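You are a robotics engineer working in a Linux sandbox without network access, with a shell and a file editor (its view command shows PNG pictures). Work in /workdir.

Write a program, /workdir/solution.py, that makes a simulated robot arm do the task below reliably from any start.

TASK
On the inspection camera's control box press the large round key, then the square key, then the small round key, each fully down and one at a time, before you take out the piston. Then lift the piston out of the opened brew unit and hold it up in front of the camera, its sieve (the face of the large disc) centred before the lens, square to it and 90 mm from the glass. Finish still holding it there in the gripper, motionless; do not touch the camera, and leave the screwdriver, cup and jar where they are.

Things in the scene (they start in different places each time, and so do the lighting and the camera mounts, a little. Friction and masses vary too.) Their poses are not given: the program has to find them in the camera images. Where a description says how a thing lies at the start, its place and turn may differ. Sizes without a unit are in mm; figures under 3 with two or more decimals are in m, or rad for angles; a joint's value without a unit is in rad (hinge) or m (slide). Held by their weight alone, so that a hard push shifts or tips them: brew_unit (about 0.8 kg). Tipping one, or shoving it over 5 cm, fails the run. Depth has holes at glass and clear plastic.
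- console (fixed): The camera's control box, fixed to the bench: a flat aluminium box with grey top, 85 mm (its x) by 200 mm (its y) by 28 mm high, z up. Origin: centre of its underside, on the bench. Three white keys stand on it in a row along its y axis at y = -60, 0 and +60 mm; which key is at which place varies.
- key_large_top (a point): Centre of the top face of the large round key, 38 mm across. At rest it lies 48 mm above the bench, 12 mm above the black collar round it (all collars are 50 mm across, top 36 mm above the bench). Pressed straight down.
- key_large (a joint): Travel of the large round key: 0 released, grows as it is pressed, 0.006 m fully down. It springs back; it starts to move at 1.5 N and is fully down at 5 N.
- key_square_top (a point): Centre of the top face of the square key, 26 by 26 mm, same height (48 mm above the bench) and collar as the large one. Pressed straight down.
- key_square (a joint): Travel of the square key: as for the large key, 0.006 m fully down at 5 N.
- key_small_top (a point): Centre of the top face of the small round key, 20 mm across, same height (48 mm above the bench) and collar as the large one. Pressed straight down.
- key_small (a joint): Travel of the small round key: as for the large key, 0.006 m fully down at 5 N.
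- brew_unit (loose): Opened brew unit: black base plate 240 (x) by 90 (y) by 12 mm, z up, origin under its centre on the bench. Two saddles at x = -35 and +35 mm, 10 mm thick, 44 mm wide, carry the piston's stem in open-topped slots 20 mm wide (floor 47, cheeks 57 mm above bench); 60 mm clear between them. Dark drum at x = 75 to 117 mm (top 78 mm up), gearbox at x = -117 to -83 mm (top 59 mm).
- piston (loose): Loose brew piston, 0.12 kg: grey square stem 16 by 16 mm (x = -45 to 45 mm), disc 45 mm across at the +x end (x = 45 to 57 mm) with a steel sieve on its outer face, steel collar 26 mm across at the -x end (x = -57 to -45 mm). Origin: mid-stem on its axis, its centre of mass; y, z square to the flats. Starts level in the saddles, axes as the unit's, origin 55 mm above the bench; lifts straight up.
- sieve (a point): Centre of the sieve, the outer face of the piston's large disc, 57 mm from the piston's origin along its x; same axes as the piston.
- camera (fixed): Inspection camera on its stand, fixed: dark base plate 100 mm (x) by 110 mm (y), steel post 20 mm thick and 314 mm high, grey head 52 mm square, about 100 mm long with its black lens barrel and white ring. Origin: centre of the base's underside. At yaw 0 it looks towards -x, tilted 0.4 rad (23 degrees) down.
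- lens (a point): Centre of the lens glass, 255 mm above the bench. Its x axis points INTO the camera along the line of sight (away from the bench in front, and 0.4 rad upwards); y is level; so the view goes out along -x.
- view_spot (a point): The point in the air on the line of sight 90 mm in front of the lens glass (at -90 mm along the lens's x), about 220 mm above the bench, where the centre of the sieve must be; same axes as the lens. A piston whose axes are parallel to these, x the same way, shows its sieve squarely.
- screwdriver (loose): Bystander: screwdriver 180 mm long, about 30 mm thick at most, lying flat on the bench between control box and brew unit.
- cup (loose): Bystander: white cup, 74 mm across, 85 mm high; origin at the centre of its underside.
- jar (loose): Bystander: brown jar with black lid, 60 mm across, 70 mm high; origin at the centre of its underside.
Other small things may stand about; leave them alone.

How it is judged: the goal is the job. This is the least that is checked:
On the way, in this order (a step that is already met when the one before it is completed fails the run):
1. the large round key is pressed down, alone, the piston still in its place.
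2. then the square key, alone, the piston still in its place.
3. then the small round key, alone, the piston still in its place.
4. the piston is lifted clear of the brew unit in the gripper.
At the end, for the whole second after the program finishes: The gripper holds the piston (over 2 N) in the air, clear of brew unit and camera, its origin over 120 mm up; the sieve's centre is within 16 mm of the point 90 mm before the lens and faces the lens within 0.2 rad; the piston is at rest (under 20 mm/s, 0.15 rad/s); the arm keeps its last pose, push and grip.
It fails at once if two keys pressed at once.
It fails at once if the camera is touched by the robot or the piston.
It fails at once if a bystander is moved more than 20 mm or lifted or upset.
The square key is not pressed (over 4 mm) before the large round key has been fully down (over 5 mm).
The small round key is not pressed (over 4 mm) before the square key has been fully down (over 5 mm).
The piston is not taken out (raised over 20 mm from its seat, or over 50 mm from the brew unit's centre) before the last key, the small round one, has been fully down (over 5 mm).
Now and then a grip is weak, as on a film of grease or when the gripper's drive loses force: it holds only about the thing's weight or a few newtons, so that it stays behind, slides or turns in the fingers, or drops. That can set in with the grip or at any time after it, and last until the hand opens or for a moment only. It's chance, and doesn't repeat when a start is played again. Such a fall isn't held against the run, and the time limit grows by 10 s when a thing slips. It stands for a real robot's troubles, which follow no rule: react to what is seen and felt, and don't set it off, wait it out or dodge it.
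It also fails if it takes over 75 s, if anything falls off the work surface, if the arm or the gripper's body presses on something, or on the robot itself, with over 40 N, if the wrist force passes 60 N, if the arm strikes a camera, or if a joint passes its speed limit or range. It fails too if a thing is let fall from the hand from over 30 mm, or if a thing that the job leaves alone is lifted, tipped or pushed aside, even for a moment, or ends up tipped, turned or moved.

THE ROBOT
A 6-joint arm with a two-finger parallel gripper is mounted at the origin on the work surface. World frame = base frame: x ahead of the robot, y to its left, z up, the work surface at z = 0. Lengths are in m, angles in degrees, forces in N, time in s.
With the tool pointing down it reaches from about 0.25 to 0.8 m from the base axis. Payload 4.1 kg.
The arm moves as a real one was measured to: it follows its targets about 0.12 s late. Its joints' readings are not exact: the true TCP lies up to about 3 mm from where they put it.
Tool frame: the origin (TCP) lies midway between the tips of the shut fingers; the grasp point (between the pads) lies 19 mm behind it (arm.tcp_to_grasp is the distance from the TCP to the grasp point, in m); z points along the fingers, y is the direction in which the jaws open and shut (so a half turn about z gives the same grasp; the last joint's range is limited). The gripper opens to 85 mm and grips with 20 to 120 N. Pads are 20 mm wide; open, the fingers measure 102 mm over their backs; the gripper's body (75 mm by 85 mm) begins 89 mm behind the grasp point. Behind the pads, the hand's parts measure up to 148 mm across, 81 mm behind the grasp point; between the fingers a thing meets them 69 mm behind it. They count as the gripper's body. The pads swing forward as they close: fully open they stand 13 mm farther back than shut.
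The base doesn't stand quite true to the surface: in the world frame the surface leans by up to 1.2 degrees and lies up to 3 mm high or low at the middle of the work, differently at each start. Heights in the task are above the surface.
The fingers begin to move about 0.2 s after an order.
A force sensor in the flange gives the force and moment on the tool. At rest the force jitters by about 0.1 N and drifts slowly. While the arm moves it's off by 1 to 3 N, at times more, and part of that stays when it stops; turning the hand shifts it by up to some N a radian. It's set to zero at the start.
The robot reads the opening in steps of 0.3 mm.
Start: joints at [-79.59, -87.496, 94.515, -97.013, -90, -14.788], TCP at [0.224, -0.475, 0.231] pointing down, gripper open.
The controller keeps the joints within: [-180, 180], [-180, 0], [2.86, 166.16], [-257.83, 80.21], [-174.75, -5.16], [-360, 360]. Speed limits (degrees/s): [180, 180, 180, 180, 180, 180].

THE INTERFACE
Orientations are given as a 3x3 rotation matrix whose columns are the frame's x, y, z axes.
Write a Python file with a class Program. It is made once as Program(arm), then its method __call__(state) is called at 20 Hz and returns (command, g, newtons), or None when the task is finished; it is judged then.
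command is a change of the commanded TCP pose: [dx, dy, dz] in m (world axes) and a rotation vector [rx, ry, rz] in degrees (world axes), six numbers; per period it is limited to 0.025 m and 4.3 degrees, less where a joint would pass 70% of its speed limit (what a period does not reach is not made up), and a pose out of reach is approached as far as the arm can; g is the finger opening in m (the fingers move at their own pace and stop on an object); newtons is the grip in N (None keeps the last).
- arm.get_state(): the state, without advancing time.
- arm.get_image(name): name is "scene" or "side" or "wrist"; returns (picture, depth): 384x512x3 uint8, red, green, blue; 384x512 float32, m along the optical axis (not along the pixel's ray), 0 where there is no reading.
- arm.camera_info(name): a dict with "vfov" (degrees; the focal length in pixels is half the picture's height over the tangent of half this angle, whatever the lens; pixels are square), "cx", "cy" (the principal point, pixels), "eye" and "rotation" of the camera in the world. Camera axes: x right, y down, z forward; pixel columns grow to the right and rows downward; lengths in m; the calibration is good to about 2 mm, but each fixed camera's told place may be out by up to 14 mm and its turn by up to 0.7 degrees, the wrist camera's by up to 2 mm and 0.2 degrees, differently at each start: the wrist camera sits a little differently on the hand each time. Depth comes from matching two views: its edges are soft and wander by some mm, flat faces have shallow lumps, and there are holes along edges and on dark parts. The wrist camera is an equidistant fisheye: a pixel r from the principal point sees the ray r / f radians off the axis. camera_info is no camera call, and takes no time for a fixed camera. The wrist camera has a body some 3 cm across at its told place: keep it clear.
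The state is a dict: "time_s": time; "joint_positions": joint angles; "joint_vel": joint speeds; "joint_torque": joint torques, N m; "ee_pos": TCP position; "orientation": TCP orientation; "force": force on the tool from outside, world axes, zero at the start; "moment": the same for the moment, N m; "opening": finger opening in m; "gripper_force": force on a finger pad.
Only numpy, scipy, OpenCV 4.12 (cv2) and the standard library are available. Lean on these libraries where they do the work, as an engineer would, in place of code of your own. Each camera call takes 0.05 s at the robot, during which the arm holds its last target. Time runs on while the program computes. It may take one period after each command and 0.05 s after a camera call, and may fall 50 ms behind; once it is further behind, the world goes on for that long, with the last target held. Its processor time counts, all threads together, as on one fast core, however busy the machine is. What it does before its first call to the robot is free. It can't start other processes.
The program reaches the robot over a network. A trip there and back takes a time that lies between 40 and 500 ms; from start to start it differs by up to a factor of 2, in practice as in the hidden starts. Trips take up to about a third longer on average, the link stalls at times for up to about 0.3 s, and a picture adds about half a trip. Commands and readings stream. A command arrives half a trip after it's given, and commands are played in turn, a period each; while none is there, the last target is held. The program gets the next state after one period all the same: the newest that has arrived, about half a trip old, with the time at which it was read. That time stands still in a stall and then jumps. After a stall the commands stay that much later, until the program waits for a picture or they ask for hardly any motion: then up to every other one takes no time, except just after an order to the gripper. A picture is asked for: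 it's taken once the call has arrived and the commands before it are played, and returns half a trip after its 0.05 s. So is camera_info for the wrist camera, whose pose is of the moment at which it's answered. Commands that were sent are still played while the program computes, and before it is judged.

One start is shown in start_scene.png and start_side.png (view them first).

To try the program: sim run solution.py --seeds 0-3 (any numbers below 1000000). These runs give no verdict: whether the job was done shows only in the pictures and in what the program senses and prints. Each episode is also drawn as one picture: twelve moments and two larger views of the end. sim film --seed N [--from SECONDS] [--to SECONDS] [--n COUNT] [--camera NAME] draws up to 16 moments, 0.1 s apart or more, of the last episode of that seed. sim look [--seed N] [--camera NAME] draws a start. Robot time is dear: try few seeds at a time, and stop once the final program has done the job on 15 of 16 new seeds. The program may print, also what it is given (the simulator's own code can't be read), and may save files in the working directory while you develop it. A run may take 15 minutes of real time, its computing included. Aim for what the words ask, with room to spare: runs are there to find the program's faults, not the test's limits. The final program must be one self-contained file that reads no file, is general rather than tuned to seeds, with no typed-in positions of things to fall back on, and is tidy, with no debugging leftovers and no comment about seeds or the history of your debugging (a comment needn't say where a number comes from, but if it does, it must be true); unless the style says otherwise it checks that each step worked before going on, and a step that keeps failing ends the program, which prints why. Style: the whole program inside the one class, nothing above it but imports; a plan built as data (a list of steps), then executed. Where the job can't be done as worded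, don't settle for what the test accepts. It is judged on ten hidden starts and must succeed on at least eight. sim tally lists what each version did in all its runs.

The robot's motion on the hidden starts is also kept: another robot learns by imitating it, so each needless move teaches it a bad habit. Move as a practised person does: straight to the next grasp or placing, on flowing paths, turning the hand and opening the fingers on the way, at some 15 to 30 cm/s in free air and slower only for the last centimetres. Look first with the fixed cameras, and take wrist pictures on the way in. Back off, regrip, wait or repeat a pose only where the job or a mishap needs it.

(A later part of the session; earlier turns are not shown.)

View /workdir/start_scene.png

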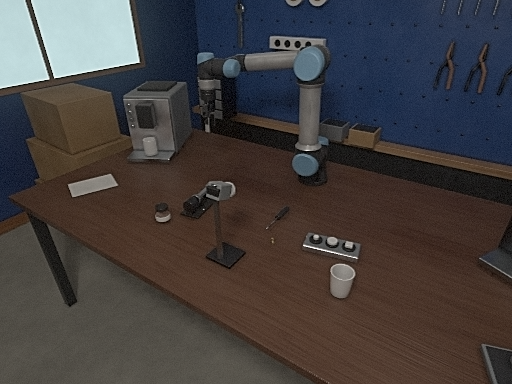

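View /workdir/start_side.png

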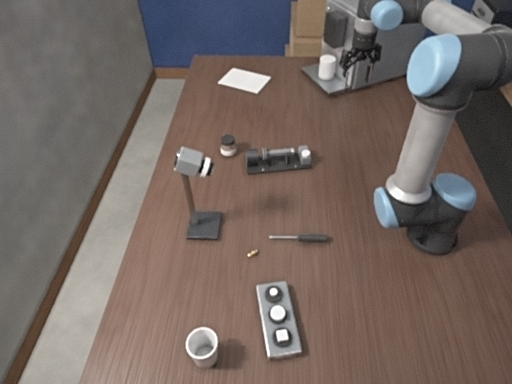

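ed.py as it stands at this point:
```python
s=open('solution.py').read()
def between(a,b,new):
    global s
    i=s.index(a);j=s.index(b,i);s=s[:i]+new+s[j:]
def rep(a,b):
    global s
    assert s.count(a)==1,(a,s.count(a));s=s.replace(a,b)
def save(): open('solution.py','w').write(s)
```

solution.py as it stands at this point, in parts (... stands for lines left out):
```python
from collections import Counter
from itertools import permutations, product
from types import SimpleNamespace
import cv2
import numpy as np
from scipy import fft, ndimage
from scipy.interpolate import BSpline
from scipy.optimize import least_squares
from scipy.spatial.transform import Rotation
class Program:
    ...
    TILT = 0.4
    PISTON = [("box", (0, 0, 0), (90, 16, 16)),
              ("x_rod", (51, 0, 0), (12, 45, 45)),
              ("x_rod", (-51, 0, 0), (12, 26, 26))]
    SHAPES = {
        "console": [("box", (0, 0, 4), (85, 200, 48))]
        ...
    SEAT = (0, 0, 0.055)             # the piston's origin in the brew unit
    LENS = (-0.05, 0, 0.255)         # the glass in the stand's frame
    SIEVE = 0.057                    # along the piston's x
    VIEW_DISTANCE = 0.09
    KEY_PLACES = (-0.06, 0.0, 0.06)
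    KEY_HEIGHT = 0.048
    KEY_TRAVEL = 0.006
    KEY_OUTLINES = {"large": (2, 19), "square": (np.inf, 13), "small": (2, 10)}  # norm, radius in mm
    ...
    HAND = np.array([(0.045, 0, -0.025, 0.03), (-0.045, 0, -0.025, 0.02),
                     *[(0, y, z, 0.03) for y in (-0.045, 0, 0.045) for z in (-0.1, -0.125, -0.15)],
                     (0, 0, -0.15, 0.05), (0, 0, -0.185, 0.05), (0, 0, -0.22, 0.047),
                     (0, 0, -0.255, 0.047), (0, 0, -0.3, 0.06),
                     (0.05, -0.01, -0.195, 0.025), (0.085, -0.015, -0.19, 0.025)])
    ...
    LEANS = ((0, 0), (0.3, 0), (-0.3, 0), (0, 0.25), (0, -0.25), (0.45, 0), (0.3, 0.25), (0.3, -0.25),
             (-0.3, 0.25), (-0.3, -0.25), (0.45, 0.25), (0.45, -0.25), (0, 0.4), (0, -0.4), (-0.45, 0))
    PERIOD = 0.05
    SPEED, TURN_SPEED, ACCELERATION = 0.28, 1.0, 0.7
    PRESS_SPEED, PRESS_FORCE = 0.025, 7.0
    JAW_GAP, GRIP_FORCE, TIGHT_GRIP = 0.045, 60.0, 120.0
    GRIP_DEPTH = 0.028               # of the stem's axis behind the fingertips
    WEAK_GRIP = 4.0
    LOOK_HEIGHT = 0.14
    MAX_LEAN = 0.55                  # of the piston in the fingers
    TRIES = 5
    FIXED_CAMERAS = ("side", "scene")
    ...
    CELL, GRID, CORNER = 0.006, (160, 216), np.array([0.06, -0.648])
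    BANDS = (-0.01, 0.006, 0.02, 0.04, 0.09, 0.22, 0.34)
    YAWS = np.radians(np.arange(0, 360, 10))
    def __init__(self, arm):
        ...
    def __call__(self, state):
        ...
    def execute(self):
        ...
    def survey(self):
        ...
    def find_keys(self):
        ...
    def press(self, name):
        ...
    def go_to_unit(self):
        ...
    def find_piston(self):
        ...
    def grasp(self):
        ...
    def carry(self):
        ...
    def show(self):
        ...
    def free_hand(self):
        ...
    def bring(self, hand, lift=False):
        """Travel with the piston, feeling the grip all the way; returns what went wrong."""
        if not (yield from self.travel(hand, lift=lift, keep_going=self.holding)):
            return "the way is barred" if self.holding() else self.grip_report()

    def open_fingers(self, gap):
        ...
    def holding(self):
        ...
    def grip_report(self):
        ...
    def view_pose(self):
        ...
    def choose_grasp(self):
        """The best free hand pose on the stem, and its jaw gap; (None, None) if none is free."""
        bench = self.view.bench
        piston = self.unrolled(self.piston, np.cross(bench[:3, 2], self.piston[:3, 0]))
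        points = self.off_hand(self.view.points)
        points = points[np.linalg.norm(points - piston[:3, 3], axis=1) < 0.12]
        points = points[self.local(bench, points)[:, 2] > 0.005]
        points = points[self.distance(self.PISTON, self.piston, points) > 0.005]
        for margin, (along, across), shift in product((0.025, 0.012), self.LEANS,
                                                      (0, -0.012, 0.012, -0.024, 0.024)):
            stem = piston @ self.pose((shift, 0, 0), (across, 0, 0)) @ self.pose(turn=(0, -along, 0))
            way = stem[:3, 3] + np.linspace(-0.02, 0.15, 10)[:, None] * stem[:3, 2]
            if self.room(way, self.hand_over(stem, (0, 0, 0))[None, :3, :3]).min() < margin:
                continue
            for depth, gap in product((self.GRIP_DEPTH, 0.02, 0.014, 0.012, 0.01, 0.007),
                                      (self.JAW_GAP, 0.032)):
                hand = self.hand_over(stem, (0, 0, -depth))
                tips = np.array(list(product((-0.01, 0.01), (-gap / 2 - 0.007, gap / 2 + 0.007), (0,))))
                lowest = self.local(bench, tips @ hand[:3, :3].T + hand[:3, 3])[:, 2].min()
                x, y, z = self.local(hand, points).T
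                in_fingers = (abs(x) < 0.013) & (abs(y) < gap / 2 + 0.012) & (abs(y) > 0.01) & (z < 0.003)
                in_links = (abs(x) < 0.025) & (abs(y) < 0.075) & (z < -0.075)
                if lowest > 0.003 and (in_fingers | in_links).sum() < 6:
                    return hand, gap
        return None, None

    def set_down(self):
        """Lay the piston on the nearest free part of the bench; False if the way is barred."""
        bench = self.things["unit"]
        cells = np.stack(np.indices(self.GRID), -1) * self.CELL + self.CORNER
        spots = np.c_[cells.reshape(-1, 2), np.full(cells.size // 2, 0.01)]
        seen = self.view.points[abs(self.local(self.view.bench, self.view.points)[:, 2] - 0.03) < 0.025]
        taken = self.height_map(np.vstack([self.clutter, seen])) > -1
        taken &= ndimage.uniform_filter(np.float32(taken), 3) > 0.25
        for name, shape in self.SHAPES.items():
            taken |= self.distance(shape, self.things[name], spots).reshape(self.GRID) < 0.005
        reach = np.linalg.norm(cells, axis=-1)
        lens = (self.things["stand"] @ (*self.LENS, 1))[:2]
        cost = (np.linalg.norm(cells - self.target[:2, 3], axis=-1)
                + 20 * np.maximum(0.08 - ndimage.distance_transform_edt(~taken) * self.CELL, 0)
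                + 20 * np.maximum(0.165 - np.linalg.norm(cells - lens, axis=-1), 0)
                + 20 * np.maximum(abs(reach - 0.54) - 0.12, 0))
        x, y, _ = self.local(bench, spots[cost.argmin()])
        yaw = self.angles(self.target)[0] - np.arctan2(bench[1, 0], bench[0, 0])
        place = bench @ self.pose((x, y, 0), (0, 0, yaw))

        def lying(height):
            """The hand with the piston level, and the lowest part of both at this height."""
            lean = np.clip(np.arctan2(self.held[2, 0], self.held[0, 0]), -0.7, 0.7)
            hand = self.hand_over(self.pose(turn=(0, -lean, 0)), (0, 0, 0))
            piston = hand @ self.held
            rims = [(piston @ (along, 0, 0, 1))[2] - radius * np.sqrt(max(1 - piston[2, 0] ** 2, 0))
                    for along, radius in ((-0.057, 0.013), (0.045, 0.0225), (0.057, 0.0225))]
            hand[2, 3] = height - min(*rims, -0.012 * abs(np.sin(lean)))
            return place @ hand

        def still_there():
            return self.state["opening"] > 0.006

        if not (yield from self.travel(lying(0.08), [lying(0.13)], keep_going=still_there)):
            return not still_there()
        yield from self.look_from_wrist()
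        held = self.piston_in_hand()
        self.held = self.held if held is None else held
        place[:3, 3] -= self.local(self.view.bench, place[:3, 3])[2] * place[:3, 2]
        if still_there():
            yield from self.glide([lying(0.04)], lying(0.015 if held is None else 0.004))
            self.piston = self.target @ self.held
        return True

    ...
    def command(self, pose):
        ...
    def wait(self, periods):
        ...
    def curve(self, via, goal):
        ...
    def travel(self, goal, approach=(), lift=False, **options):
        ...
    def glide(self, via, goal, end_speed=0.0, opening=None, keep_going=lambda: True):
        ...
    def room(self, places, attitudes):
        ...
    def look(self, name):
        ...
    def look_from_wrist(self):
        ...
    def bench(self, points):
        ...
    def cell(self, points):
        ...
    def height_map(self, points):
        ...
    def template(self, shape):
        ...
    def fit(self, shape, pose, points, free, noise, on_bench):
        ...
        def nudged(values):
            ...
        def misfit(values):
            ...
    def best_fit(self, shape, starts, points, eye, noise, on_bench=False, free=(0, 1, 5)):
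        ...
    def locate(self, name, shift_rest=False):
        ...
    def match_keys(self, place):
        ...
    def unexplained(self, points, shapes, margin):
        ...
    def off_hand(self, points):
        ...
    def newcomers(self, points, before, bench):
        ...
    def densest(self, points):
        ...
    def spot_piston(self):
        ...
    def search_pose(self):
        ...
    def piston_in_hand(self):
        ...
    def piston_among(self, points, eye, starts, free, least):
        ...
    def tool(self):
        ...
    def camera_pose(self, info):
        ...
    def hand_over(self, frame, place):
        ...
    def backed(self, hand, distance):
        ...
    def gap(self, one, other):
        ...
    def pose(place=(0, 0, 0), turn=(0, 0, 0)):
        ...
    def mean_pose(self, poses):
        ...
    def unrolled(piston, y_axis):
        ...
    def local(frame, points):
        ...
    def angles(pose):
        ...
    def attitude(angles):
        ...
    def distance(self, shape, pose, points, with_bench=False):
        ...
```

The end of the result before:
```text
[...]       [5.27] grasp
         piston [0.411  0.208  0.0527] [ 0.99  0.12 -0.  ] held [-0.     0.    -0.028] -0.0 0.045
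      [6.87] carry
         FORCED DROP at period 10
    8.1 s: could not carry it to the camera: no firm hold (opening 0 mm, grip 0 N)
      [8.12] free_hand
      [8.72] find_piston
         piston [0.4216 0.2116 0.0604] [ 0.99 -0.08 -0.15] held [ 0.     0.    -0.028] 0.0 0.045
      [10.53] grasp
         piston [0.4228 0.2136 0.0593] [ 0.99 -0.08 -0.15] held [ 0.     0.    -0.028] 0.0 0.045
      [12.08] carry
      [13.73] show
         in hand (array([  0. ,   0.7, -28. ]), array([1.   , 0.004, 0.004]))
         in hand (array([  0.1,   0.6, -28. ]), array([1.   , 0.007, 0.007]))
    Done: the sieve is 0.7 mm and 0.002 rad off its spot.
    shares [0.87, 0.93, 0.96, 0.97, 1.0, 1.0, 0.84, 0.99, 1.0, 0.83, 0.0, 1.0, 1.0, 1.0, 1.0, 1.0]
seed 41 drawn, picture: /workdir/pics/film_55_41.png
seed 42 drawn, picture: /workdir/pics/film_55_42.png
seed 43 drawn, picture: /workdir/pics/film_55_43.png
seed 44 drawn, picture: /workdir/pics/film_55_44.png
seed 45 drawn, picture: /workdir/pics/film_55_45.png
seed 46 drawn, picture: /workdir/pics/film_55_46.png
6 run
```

```bash
cd /workdir; cat > e8.py <<'E'
from ed import *
rep("""        if not (yield from self.travel(hand, lift=lift, keep_going=self.holding)):
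            return "the way is barred" if self.holding() else self.grip_report()
""","""        start = self.target
        if not (yield from self.travel(hand, lift=lift, keep_going=self.holding)):
            return "the camera is in the way" if self.target is start else self.grip_report()
""")
between("                hand = self.hand_over(stem, (0, 0, -depth))","    def set_down(self):",'''                hand = self.hand_over(stem, (0, 0, -depth))
                if self.fingers_fit(hand, gap, points):
                    return hand, gap
        return None, None

    def fingers_fit(self, hand, gap, obstacles):
        """Whether the fingers keep clear of the bench, the known things and the obstacle points."""
        back = gap / 2 + 0.007
        skin = np.array(list(product((-0.01, 0, 0.01), (-back, -0.012, 0.012, back), (0, -0.02, -0.04))))
        skin = skin @ hand[:3, :3].T + hand[:3, 3]
        if self.local(self.view.bench, skin)[:, 2].min() < 0.003:
            return False
        x, y, z = self.local(hand, obstacles).T
        in_fingers = (abs(x) < 0.013) & (abs(y) < back + 0.005) & (abs(y) > 0.01) & (z < 0.003)
        in_links = (abs(x) < 0.025) & (abs(y) < 0.075) & (z < -0.075)
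        return (in_fingers | in_links).sum() < 6 and len(self.unexplained(skin, self.SHAPES, 0.002)) == len(skin)

''')
save()
E
python3 e8.py; cat solution.py; awk 'length>110' solution.py; python3 -m pyflakes solution.py
```

```text
from collections import Counter
from itertools import permutations, product
from types import SimpleNamespace

import cv2
import numpy as np
from scipy import fft, ndimage
from scipy.interpolate import BSpline
from scipy.optimize import least_squares
from scipy.spatial.transform import Rotation


class Program:
    """Press three keys in order, then show the piston's sieve to the inspection camera.

    The plan is a list of steps. A step is a generator: it yields one command per period
    and returns None if it worked, or else the reason why it did not.
    Poses are 4x4 matrices in the world frame; lengths are in m, angles in rad.
    """

    # Shapes: lists of (kind, centre in mm, size in mm[, upward tilt of the part's x axis]).
    # Base plates reach below the bench, so that bare bench inside them counts against a fit.
    TILT = 0.4
    PISTON = [("box", (0, 0, 0), (90, 16, 16)),
              ("x_rod", (51, 0, 0), (12, 45, 45)),
              ("x_rod", (-51, 0, 0), (12, 26, 26))]
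    SHAPES = {
        "console": [("box", (0, 0, 4), (85, 200, 48))]
        + [("z_rod", (0, y, 32), (50, 50, 8)) for y in (-60, 0, 60)]
        + [("z_rod", (0, y, 42), (28, 28, 12)) for y in (-60, 0, 60)],
        "unit": [("box", (0, 0, -4), (240, 90, 32)),
                 ("box", (-35, 0, 34), (10, 44, 46)),
                 ("box", (35, 0, 34), (10, 44, 46)),
                 ("x_rod", (96, 0, 50), (42, 56, 56)),
                 ("box", (-100, 0, 30), (34, 68, 36)),
                 ("z_rod", (-100, 16, 53), (28, 28, 12))],
        "stand": [("box", (0, 0, -3), (100, 110, 34)),
                  ("z_rod", (30, 0, 157), (20, 20, 314)),
                  ("box", (11, 0, 280.7), (60, 52, 52), TILT),
                  ("x_rod", (-33.4, 0, 262), (36, 40, 40), TILT),
                  ("x_rod", (-32.5, 0, 262.4), (10, 55, 55), TILT)],
    }
    SEAT = (0, 0, 0.055)             # the piston's origin in the brew unit
    LENS = (-0.05, 0, 0.255)         # the glass in the stand's frame
    SIEVE = 0.057                    # along the piston's x
    VIEW_DISTANCE = 0.09
    KEY_PLACES = (-0.06, 0.0, 0.06)
    KEY_HEIGHT = 0.048
    KEY_TRAVEL = 0.006
    KEY_OUTLINES = {"large": (2, 19), "square": (np.inf, 13), "small": (2, 10)}  # norm, radius in mm

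    # Balls (x, y, z, radius in the tool frame) round the fingers with the piston,
    # the finger links, the gripper's body, the wrist and the wrist camera.
    HAND = np.array([(0.045, 0, -0.025, 0.03), (-0.045, 0, -0.025, 0.02),
                     *[(0, y, z, 0.03) for y in (-0.045, 0, 0.045) for z in (-0.1, -0.125, -0.15)],
                     (0, 0, -0.15, 0.05), (0, 0, -0.185, 0.05), (0, 0, -0.22, 0.047),
                     (0, 0, -0.255, 0.047), (0, 0, -0.3, 0.06),
                     (0.05, -0.01, -0.195, 0.025), (0.085, -0.015, -0.19, 0.025)])
    # Ways to hold the hand over the stem, best first: (lean along it, lean across it).
    LEANS = ((0, 0), (0.3, 0), (-0.3, 0), (0, 0.25), (0, -0.25), (0.45, 0), (0.3, 0.25), (0.3, -0.25),
             (-0.3, 0.25), (-0.3, -0.25), (0.45, 0.25), (0.45, -0.25), (0, 0.4), (0, -0.4), (-0.45, 0))

    PERIOD = 0.05
    SPEED, TURN_SPEED, ACCELERATION = 0.28, 1.0, 0.7
    PRESS_SPEED, PRESS_FORCE = 0.025, 7.0
    JAW_GAP, GRIP_FORCE, TIGHT_GRIP = 0.045, 60.0, 120.0
    GRIP_DEPTH = 0.028               # of the stem's axis behind the fingertips
    WEAK_GRIP = 4.0
    LOOK_HEIGHT = 0.14
    MAX_LEAN = 0.55                  # of the piston in the fingers
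    TRIES = 5
    FIXED_CAMERAS = ("side", "scene")

    # Top-down map of the bench in front of the robot, and the height bands it tells apart.
    CELL, GRID, CORNER = 0.006, (160, 216), np.array([0.06, -0.648])
    BANDS = (-0.01, 0.006, 0.02, 0.04, 0.09, 0.22, 0.34)
    YAWS = np.radians(np.arange(0, 360, 10))

    def __init__(self, arm):
        self.arm = arm
        # A step is (name, action, arguments, remedy). If it fails, the remedy's steps take
        # the place of all that was left to do; without a remedy it is simply tried again.
        recovery = [("free the hand", self.free_hand, (), None)]
        fetch = [("find the piston", self.find_piston, (), None),
                 ("grasp the piston", self.grasp, (), recovery),
                 ("carry it to the camera", self.carry, (), recovery),
                 ("show the sieve", self.show, (), recovery)]
        recovery += fetch
        self.plan = [("survey the bench", self.survey, (), None),
                     ("find the keys", self.find_keys, (), None),
                     ("press the large key", self.press, ("large",), None),
                     ("press the square key", self.press, ("square",), None),
                     ("press the small key", self.press, ("small",), None),
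                     ("go to the brew unit", self.go_to_unit, (), None),
                     *fetch]
        self.shapes = dict(self.SHAPES, unit=self.SHAPES["unit"] + [
            (kind, np.add(centre, np.multiply(self.SEAT, 1000)), size)
            for kind, centre, size in self.PISTON])
        self.templates = {name: self.template(shape) for name, shape in self.shapes.items()}
        self.commands = self.execute()
        self.state = None
        self.target = None           # the commanded TCP pose
        self.opening = None          # the commanded finger opening
        self.grip = self.GRIP_FORCE  # the commanded grip
        self.attempt = 0             # failures so far of the running step
        self.mount = None            # the wrist camera's pose in the tool frame
        self.things = {}             # poses of console, brew unit and camera stand
        self.keys = {}               # centres of the keys' tops
        self.clutter = None          # points on whatever else stands on the bench
        self.first = {}              # the fixed cameras' pictures of the start
        self.view = None             # the wrist picture, until the hand moves on
        self.piston = None           # where the piston was last known to be
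        self.held = None             # the piston's pose in the tool frame
        self.last_firm = -np.inf     # when the pads last pressed on something

    def __call__(self, state):
        self.state = state
        if self.target is None:
            self.target, self.opening = self.tool(), state["opening"]
        if state["gripper_force"] > self.WEAK_GRIP:
            self.last_firm = state["time_s"]
        if self.held is not None and state["gripper_force"] < 0.6 * self.GRIP_FORCE:
            self.grip = self.TIGHT_GRIP
        return next(self.commands, None)

    def execute(self):
        steps, failures = self.plan, Counter()
        while steps:
            name, action, arguments, remedy = steps[0]
            self.attempt = failures[name]
            fault = yield from action(*arguments)
            if fault is None:
                steps = steps[1:]
                continue
            failures[name] += 1
            print(f"{self.state['time_s']:.1f} s: could not {name}: {fault}")
            if failures[name] >= self.TRIES:
                print(f"Stopping: '{name}' failed {self.TRIES} times.")
                return
            steps = remedy or steps

    # ------------------------------------------------------------------ steps

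    def survey(self):
        """Find console, brew unit and camera stand roughly, with a fixed camera."""
        self.mount = np.linalg.inv(self.tool()) @ self.camera_pose(self.arm.camera_info("wrist"))
        self.first = {name: self.look(name) for name in self.FIXED_CAMERAS}
        view = self.first[self.FIXED_CAMERAS[self.attempt % 2]]
        points, eye = self.local(view.bench, view.points), self.local(view.bench, view.camera[:3, 3])
        heights = self.height_map(points)
        spectra = fft.rfft2(np.float32(np.digitize(heights, self.BANDS)
                                       == np.arange(1, len(self.BANDS))[:, None, None]))
        for name, shape in self.shapes.items():
            score = fft.irfft2((self.templates[name] * spectra).sum(1), self.GRID)
            turn, *cell = np.unravel_index(score.argmax(), score.shape)
            place = (*(self.CORNER + self.CELL * np.array(cell)), 0)
            yaws = self.YAWS[turn] + np.array([0, np.pi])
            pose, share = self.best_fit(shape, [self.pose(place, (0, 0, yaw)) for yaw in yaws],
                                        points, eye, noise=0.003, on_bench=True)
            if share < 0.6:
                yield from self.wait(1)
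                return f"the {name} was not seen"
            self.things[name] = pose
        self.clutter = self.unexplained(points[points[:, 2] > 0.011], self.shapes, 0.025)

    def find_keys(self):
        """Come in over the console with shut fingers and tell its keys apart."""
        console = self.things["console"]
        if console[:3, 0] @ console[:3, 3] < 0:
            console = self.things["console"] = console @ self.pose(turn=(0, 0, np.pi))
        side = np.clip(self.local(console, self.target[:3, 3])[1], -0.06, 0.06)
        self.opening = 0.0
        spot = (-0.03, side * (self.attempt == 0), self.LOOK_HEIGHT + 0.02 * self.attempt)
        yield from self.travel(self.hand_over(console, spot))
        yield from self.look_from_wrist()
        if not self.locate("console", shift_rest=True):
            return "the console does not match its shape"
        matches = [self.match_keys(place) for place in self.KEY_PLACES]
        *_, (rival, _), (best, order) = sorted(
            (sum(match[name][0] for match, name in zip(matches, order)), order)
            for order in permutations(self.KEY_OUTLINES))
        if best - rival < 0.15:
            return "they cannot be told apart"
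        self.keys = {name: match[name][1] for match, name in zip(matches, order)}

    def press(self, name):
        """Hop to a key and push it down until its stop is felt."""
        if self.attempt and (fault := (yield from self.find_keys())):
            return fault
        top = self.hand_over(self.things["console"], (0, 0, 0))
        top[:3, 3], up = self.keys[name], -top[:3, 2]
        via = [self.backed(top, 0.025), self.backed(top, 0.01)]
        if (self.target[:3, 3] - top[:3, 3]) @ up < 0.02:
            via = [self.backed(self.target, 0.01), self.backed(self.target, 0.03)] + via
        level = free = 0.004
        yield from self.glide(via, self.backed(top, level), end_speed=self.PRESS_SPEED)

        # The readings lag and the stop is stiff, so the target keeps within a stroke of
        # the lowest height at which the fingers were still free, and creeps on from there.
        rest, touched = self.state["force"] @ up, False
        for _ in range(100):
            height = (self.state["ee_pos"] - top[:3, 3]) @ up
            push = self.state["force"] @ up - rest
            touched = touched or (height < 0.005 and (push > 3 or self.state["gripper_force"] > 0.2))
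            if not touched:
                free = min(free, height)
                rest += 0.3 * push
            elif push > self.PRESS_FORCE:
                stroke = free - height
                return None if stroke > 0.8 * self.KEY_TRAVEL else f"it gave only {1000 * stroke:.1f} mm"
            if free < -0.006:
                return "the fingers missed it"
            floor = free - self.KEY_TRAVEL - 0.001
            if level > floor:
                level = max(level - self.PRESS_SPEED * self.PERIOD, floor)
            elif touched and level > height - 0.0011:
                level -= 0.0002
            yield self.command(self.backed(top, level))
        return "its stop was not felt"

    def go_to_unit(self):
        """Leave the keys, cross to the brew unit and measure where it stands."""
        unit = self.things["unit"]
        back = self.local(unit, self.target[:3, 3])[:2]
        back *= 0.03 * (self.attempt == 0) / np.linalg.norm(back)
        spot = (back[0] - 0.01, back[1], self.LOOK_HEIGHT + 0.02 * self.attempt)
        yield from self.travel(self.hand_over(unit, spot), opening=self.JAW_GAP)
        yield from self.look_from_wrist()
        if not self.locate("unit"):
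            return "the brew unit does not match its shape"
        self.piston = self.things["unit"] @ self.pose(self.SEAT)

    def find_piston(self):
        """See the piston at rest: in its seat, or twice in the same place wherever a slip left it."""
        before = None
        for _ in range(8):
            if self.view is None:
                yield from self.look_from_wrist()
                self.locate("unit")
                self.locate("stand")
            pose = self.spot_piston()
            if pose is None:
                yield from self.travel(self.search_pose())
                return "it is not below the hand"
            self.piston = pose
            if abs(pose[2, 0]) > 0.8:
                self.view = None
                return "it stands on end"
            moved, turned = self.gap(pose, self.things["unit"] @ self.pose(self.SEAT))
            if moved < 0.008 and turned < 0.08:
                return None
            if before is not None and np.linalg.norm(pose[:3, 3] - before[:3, 3]) < 0.004:
                return None
            before, next_look = pose, self.state["time_s"] + 0.7
            hand, gap = self.choose_grasp()
            if gap is not None:
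                yield from self.travel(self.backed(hand, 0.125))
            while self.state["time_s"] < next_look:
                yield from self.wait(1)
            self.view = None
        return "it keeps rolling"

    def grasp(self):
        """Come down on the middle of the stem and shut the fingers."""
        hand, gap = self.choose_grasp()
        if gap is None:
            return "there is no room for the hand round it"
        self.opening = gap
        if not (yield from self.travel(hand, [self.backed(hand, 0.095), self.backed(hand, 0.035)])):
            return "the camera is in the way"
        for again in (False, True):
            if again and not (yield from self.open_fingers(gap)):
                break
            self.opening = 0.0
            for _ in range(25):
                yield from self.wait(1)
                if self.holding() and self.state["gripper_force"] > 0.7 * self.GRIP_FORCE:
                    self.held = self.unrolled(np.linalg.inv(hand) @ self.piston, (0, -1, 0))
                    return None
        return self.grip_report()

    def carry(self):
        """Lift the piston straight out and bring it close to the viewing spot."""
        hand = self.view_pose() @ np.linalg.inv(self.held)
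        back = (self.target[:3, 3] - hand[:3, 3]) * (1, 1, 0)
        hand[:3, 3] += 0.04 * back / max(np.linalg.norm(back), 0.04)
        return (yield from self.bring(hand, lift=True))

    def show(self):
        """See stand and piston in one wrist picture, and close the gap between them."""
        sightings, grip = [], 0.0
        for _ in range(self.TRIES):
            yield from self.look_from_wrist()
< truncated lines 294-553 >
...erms = np.c_[low[:, :2], np.ones(len(low))]
        keep = abs(low[:, 2] - np.median(low[:, 2])) < 0.015
        for tolerance in (0.009, 0.006, 0.004, 0.004):
            plane = np.linalg.lstsq(terms[keep], low[keep, 2], rcond=None)[0]
            keep = abs(low[:, 2] - terms @ plane) < tolerance
        return self.pose((0, 0, plane[2]), (plane[1], -plane[0], 0))

    def cell(self, points):
        cells = np.round((points[:, :2] - self.CORNER) / self.CELL).astype(int)
        return np.clip(cells, 0, np.subtract(self.GRID, 1))

    def height_map(self, points):
        """The highest point in each cell of the map, -1 where there is none."""
        heights = np.full(self.GRID, -1.0)
        np.maximum.at(heights, tuple(self.cell(points).T), points[:, 2])
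        return heights

    def template(self, shape):
        """For each yaw and height band, the spectrum of the votes of a map's cells for a shape."""
        half, levels = 26, np.arange(0.001, 0.34, 0.003)
        across = np.arange(-half, half + 1) * self.CELL
        grid = np.stack(np.meshgrid(across, across, levels, indexing="ij"), -1)
        solid = self.distance(shape, np.eye(4), grid.reshape(-1, 3)).reshape(grid.shape[:3]) < 0
        top = (solid * levels).max(-1)
        near = ndimage.maximum_filter(top, 7) > 0
        highest = ndimage.maximum_filter(top, 3)
        votes = [0.3 * (near & (highest == 0)) - ndimage.binary_erosion(top > 0)]
        for low, high in zip(self.BANDS[1:], self.BANDS[2:]):
            votes.append(1.0 * ((top >= low) & (top < high)) - (near & (highest < low)))
        size = 2 * half + 1
        layers = np.zeros((len(self.YAWS), len(votes), *self.GRID), np.float32)
        for turned, yaw in zip(layers, self.YAWS):
            warp = cv2.getRotationMatrix2D((half, half), np.degrees(yaw), 1)
            for layer, vote in zip(turned, votes):
                layer[:size, :size] = cv2.warpAffine(np.float32(vote), warp, (size, size))
        return np.conj(fft.rfft2(np.roll(layers, (-half, -half), (2, 3))))

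    def fit(self, shape, pose, points, free, noise, on_bench):
        """Refine the `free` ones of a pose's x, y, z and three turns, so the points lie on the shape."""
        def nudged(values):
            change = np.zeros(6)
            change[free] = values
            return pose @ self.pose(change[:3], 15 * change[3:])

        def misfit(values):
            return self.distance(shape, nudged(values), near, on_bench)

        for reach, count in ((0.03, 500), (0.012, 500), (0.006, 1200)):
            near = points[self.distance(shape, pose, points) < reach]
            if len(near) < 30:
                break
            near = near[::1 + len(near) // count]
            result = least_squares(misfit, np.zeros(len(free)), loss="cauchy", x_scale=0.01,
                                   f_scale=max(noise, reach / 5), ftol=2e-3, max_nfev=12)
            pose = nudged(result.x)
        return pose

    def best_fit(self, shape, starts, points, eye, noise, on_bench=False, free=(0, 1, 5)):
        """The best fit from several starts, and the share of the points round it that it explains.

        A point is explained if it lies on a face of the shape that is turned towards the eye.
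        """
        points = points[np.linalg.norm((points - starts[0][:3, 3])[:, :2], axis=1) < 0.17]
        points = points[::1 + len(points) // 8000]
        poses = [self.fit(shape, start, points, list(free), noise, on_bench) for start in starts]
        if on_bench:
            points = points[self.local(starts[0], points)[:, 2] > 0.006]
        nearer = points + 4 * noise * (eye - points) / np.linalg.norm(eye - points, axis=1, keepdims=True)
        gaps = np.array([abs(self.distance(shape, pose, points)) for pose in poses])
        in_sight = np.array([self.distance(shape, pose, nearer) > -0.001 for pose in poses])
        around = max((gaps.min(0) < 0.03).sum(), 300 if on_bench else 60)
        shares = ((gaps < 2 * noise) & in_sight).sum(1) / around
        return poses[shares.argmax()], shares.max()

    def locate(self, name, shift_rest=False):
        """Refine a thing's pose from the wrist picture.

        With `shift_rest`, the error found in the fixed camera's estimate is taken out of
        everything else that camera has placed.
        """
        bench, before = self.view.bench, self.things[name]
        yaw = np.arctan2(before[1, 0], before[0, 0])
        start = bench @ self.pose(self.local(bench, before[:3, 3]) * (1, 1, 0), (0, 0, yaw))
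        pose, share = self.best_fit(self.shapes[name], [start], self.view.points,
                                    self.view.camera[:3, 3], noise=0.0015, on_bench=True)
        if share < 0.6:
            return False
        if shift_rest:
            shift = self.pose(pose[:3, 3] - start[:3, 3]) @ start @ np.linalg.inv(before)
            self.things = {other: shift @ place for other, place in self.things.items()}
            self.clutter = self.clutter @ shift[:3, :3].T + shift[:3, 3]
        self.things[name] = pose
        return True

    def match_keys(self, place):
        """For each key: how sharply its outline shows at a place along the console, and its centre."""
        view = self.view
        frame = self.things["console"] @ self.pose((0, place, self.KEY_HEIGHT))
        grid = np.moveaxis(np.mgrid[-26:27, -26:27], 0, -1)
        spots = grid / 1000 @ frame[:3, :2].T + frame[:3, 3]
        rays = self.local(view.camera, spots)
        spread = np.linalg.norm(rays[..., :2], axis=-1, keepdims=True) + 1e-9
        pixels = rays[..., :2] / spread * np.arctan2(spread, rays[..., 2:]) * view.focal + view.centre
        grey = np.float32(cv2.cvtColor(view.picture, cv2.COLOR_RGB2GRAY))
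        patch = cv2.remap(grey, np.float32(pixels), None, cv2.INTER_LINEAR)
        patch /= max(np.median(patch[22:-22, 22:-22]), 1)
        matches = {}
        for name, (norm, radius) in self.KEY_OUTLINES.items():
            beyond = np.linalg.norm(grid[4:-4, 4:-4], norm, axis=-1) - radius
            inside, outside = abs(beyond + 1.5) <= 1, abs(beyond - 1.5) <= 1
            edge = np.float32(inside / inside.sum() - outside / outside.sum())
            contrast = cv2.matchTemplate(patch, edge, cv2.TM_CCORR)
            _, best, _, (column, row) = cv2.minMaxLoc(contrast)
            matches[name] = best, spots[row + 22, column + 22]
        return matches

    def unexplained(self, points, shapes, margin):
        """The points that lie on none of the known things."""
        for name, shape in shapes.items():
            points = points[self.distance(shape, self.things[name], points) > margin]
        return points

    def off_hand(self, points):
        """The points that are not on the robot's own hand."""
        x, y, z = self.local(self.target, points).T
        return points[(z > 0.008) | (abs(x) > 0.05) | (abs(y) > 0.09)]

    def newcomers(self, points, before, bench):
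        """The low-lying points that stand clearly above what was there before."""
        heights = self.local(bench, points)[:, 2]
        keep = (heights > 0.007) & (heights < 0.125) & (np.linalg.norm(points[:, :2], axis=1) > 0.18)
        points = points[keep]
        known = ndimage.maximum_filter(self.height_map(before), 5)
        return points[points[:, 2] > known[tuple(self.cell(points).T)] + 0.008]

    def densest(self, points):
        """The points in the piston-sized patch of the map that holds the most of them."""
        cover = ndimage.gaussian_filter(np.float32(self.height_map(points) > -1), 0.03 / self.CELL)
        peak = self.CORNER + self.CELL * np.array(np.unravel_index(cover.argmax(), self.GRID))
        return points[np.linalg.norm(points[:, :2] - peak, axis=1) < 0.1]

    def spot_piston(self):
        """The piston's pose from the wrist picture; None if it is not there."""
        bench, eye = self.view.bench, self.view.camera[:3, 3]
        points = self.off_hand(self.view.points)
        points = self.unexplained(points[self.local(bench, points)[:, 2] > 0.007], self.SHAPES, 0.005)
        near = points[self.distance(self.PISTON, self.piston, points) < 0.02]
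        pose = self.piston_among(near, eye, [self.piston], range(6), 0.9)
        if pose is not None:
            return pose
        points = self.newcomers(points, self.clutter, bench)
        for _ in range(2):
            patch = self.densest(points)
            if len(patch) < 60:
                return None
            middle = patch.mean(0)
            axis = np.linalg.svd(patch - middle, full_matrices=False)[2][0]
            yaw, pitch = np.arctan2(axis[1], axis[0]), -np.arcsin(axis[2])
            lengthwise = self.pose(middle, (0, 0, yaw)) @ self.pose(turn=(0, pitch, 0))
            starts = [lengthwise @ self.pose(turn=(0, 0, turn)) @ self.pose((-back, 0, 0))
                      for turn, back in product((0, np.pi), (0.005, 0.03))]
            pose = self.piston_among(patch, eye, starts, range(6), 0.7)
            if pose is not None:
                return pose
            points = points[np.linalg.norm(points[:, :2] - middle[:2], axis=1) > 0.06]
        return None

    def search_pose(self):
        """Where to look for a lost piston: over whatever a fixed camera now sees that is new."""
        spot = self.things["unit"][:3, 3]
        patches = []
        for name, first in self.first.items():
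            view = self.look(name)
            patches.append(self.densest(self.newcomers(view.points, first.points, view.bench)))
        patches = [patch for patch in patches if len(patch) > 12]
        spots = [np.median(patch, axis=0) for patch in patches] + [spot]
        spot = spots[self.attempt % len(spots)]
        heading = self.pose((*spot[:2], 0), (0, 0, np.arctan2(spot[1], spot[0])))
        for back in np.arange(0.04, 0.2, 0.03):
            hand = self.hand_over(heading, (-back, 0, self.LOOK_HEIGHT + 0.03))
            if self.room(hand[None, :3, 3], hand[None, :3, :3])[0] > 0.03:
                break
        return hand

    def piston_in_hand(self):
        """The piston's pose in the tool frame, from the wrist picture; None if it is not there."""
        points = self.view.points[self.local(self.view.bench, self.view.points)[:, 2] > 0.015]
        points = self.local(self.view.camera @ np.linalg.inv(self.mount), points)
        x, y, z = points.T
        fingers = (abs(x) < 0.018) & (abs(y) > 0.005) | (z < -0.07) & (abs(x) < 0.04)
        points = points[~fingers & (abs(y) < 0.028) & (np.hypot(x, z + self.GRIP_DEPTH) < 0.1)]
        pose = self.piston_among(points, self.mount[:3, 3], [self.held], range(5), 0.9)
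        if pose is None:
            starts = [self.pose((0, 0, -0.015), (0, lean, 0)) @ self.pose(turn=(np.pi, 0, 0))
                      for lean in np.arange(-1.5, 1.6, 0.5)]
            pose = self.piston_among(points, self.mount[:3, 3], starts, range(5), 0.7)
        return None if pose is None else self.unrolled(pose, (0, -1, 0))

    def piston_among(self, points, eye, starts, free, least):
        """Fit the piston; accept it if it explains enough of the points, on both disc and stem."""
        if len(points) < 60:
            return None
        away = starts[0][:3, 3] - eye
        behind = self.pose(0.014 * away / np.linalg.norm(away))
        starts = starts + [behind @ start for start in starts]
        pose, share = self.best_fit(self.PISTON, starts, points, eye, noise=0.0015, free=free)
        on_stem, on_disc = ((abs(self.distance([part], pose, points)) < 0.003).sum()
                            for part in self.PISTON[:2])
        return pose if share > least and min(on_stem, on_disc) > 15 else None

    # ------------------------------------------------------------------ geometry

    def tool(self):
        pose = self.pose(self.state["ee_pos"])
        pose[:3, :3] = self.state["orientation"]
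        return pose

    def camera_pose(self, info):
        pose = self.pose(info["eye"])
        pose[:3, :3] = info["rotation"]
        return pose

    def hand_over(self, frame, place):
        """The tool at a place in a frame, pointing down that frame's z, with the same x."""
        return frame @ self.pose(place, (np.pi, 0, 0))

    def backed(self, hand, distance):
        """A hand pose drawn back along its fingers."""
        return hand @ self.pose((0, 0, -distance))

    def gap(self, one, other):
        """Distance between the sieves, and angle between the axes, of two poses of the piston."""
        apart = (one - other) @ (self.SIEVE, 0, 0, 1)
        return np.linalg.norm(apart), np.arccos(min(one[:3, 0] @ other[:3, 0], 1.0))

    @staticmethod
    def pose(place=(0, 0, 0), turn=(0, 0, 0)):
        pose = np.eye(4)
        pose[:3, :3], pose[:3, 3] = cv2.Rodrigues(np.array(turn, float))[0], place
        return pose

    def mean_pose(self, poses):
        poses = np.array(poses)
        return self.pose(poses[:, :3, 3].mean(0), Rotation.from_matrix(poses[:, :3, :3]).mean().as_rotvec())

    @staticmethod
    def unrolled(piston, y_axis):
        """The piston's pose, turned about its own axis until its y is nearest to a direction."""
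        pose, z = piston.copy(), np.cross(piston[:3, 0], y_axis)
        pose[:3, 2] = z / np.linalg.norm(z)
        pose[:3, 1] = np.cross(pose[:3, 2], pose[:3, 0])
        return pose

    @staticmethod
    def local(frame, points):
        return (points - frame[:3, 3]) @ frame[:3, :3]

    @staticmethod
    def angles(pose):
        """Yaw, pitch and roll of the hand from pointing down. Blending these never winds up the wrist."""
        return Rotation.from_matrix(pose[:3, :3] * (1, -1, -1)).as_euler("ZYX")

    @staticmethod
    def attitude(angles):
        return Rotation.from_euler("ZYX", angles).as_matrix() * (1, -1, -1)

    def distance(self, shape, pose, points, with_bench=False):
        """Signed distance of points from a shape at a pose (and from the bench it stands on)."""
        points = np.ascontiguousarray(self.local(pose, points).T) * 1000
        nearest = points[2] if with_bench else np.inf
        for kind, centre, size, *tilt in shape:
            x, y, z = points - np.reshape(centre, (3, 1))
            if tilt:
                cos, sin = np.cos(tilt[0]), np.sin(tilt[0])
                x, z = cos * x + sin * z, cos * z - sin * x
            a, b, c = (length / 2 for length in size)
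            if kind == "box":
                beyond = np.array([abs(x) - a, abs(y) - b, abs(z) - c])
            elif kind == "x_rod":
                beyond = np.array([abs(x) - a, np.sqrt(y * y + z * z) - b])
            else:
                beyond = np.array([np.sqrt(x * x + y * y) - a, abs(z) - c])
            outside = np.sqrt((np.maximum(beyond, 0) ** 2).sum(0))
            nearest = np.minimum(nearest, outside + np.minimum(beyond.max(0), 0))
        return nearest / 1000
        return (in_fingers | in_links).sum() < 6 and len(self.unexplained(skin, self.SHAPES, 0.002)) == len(skin)
```

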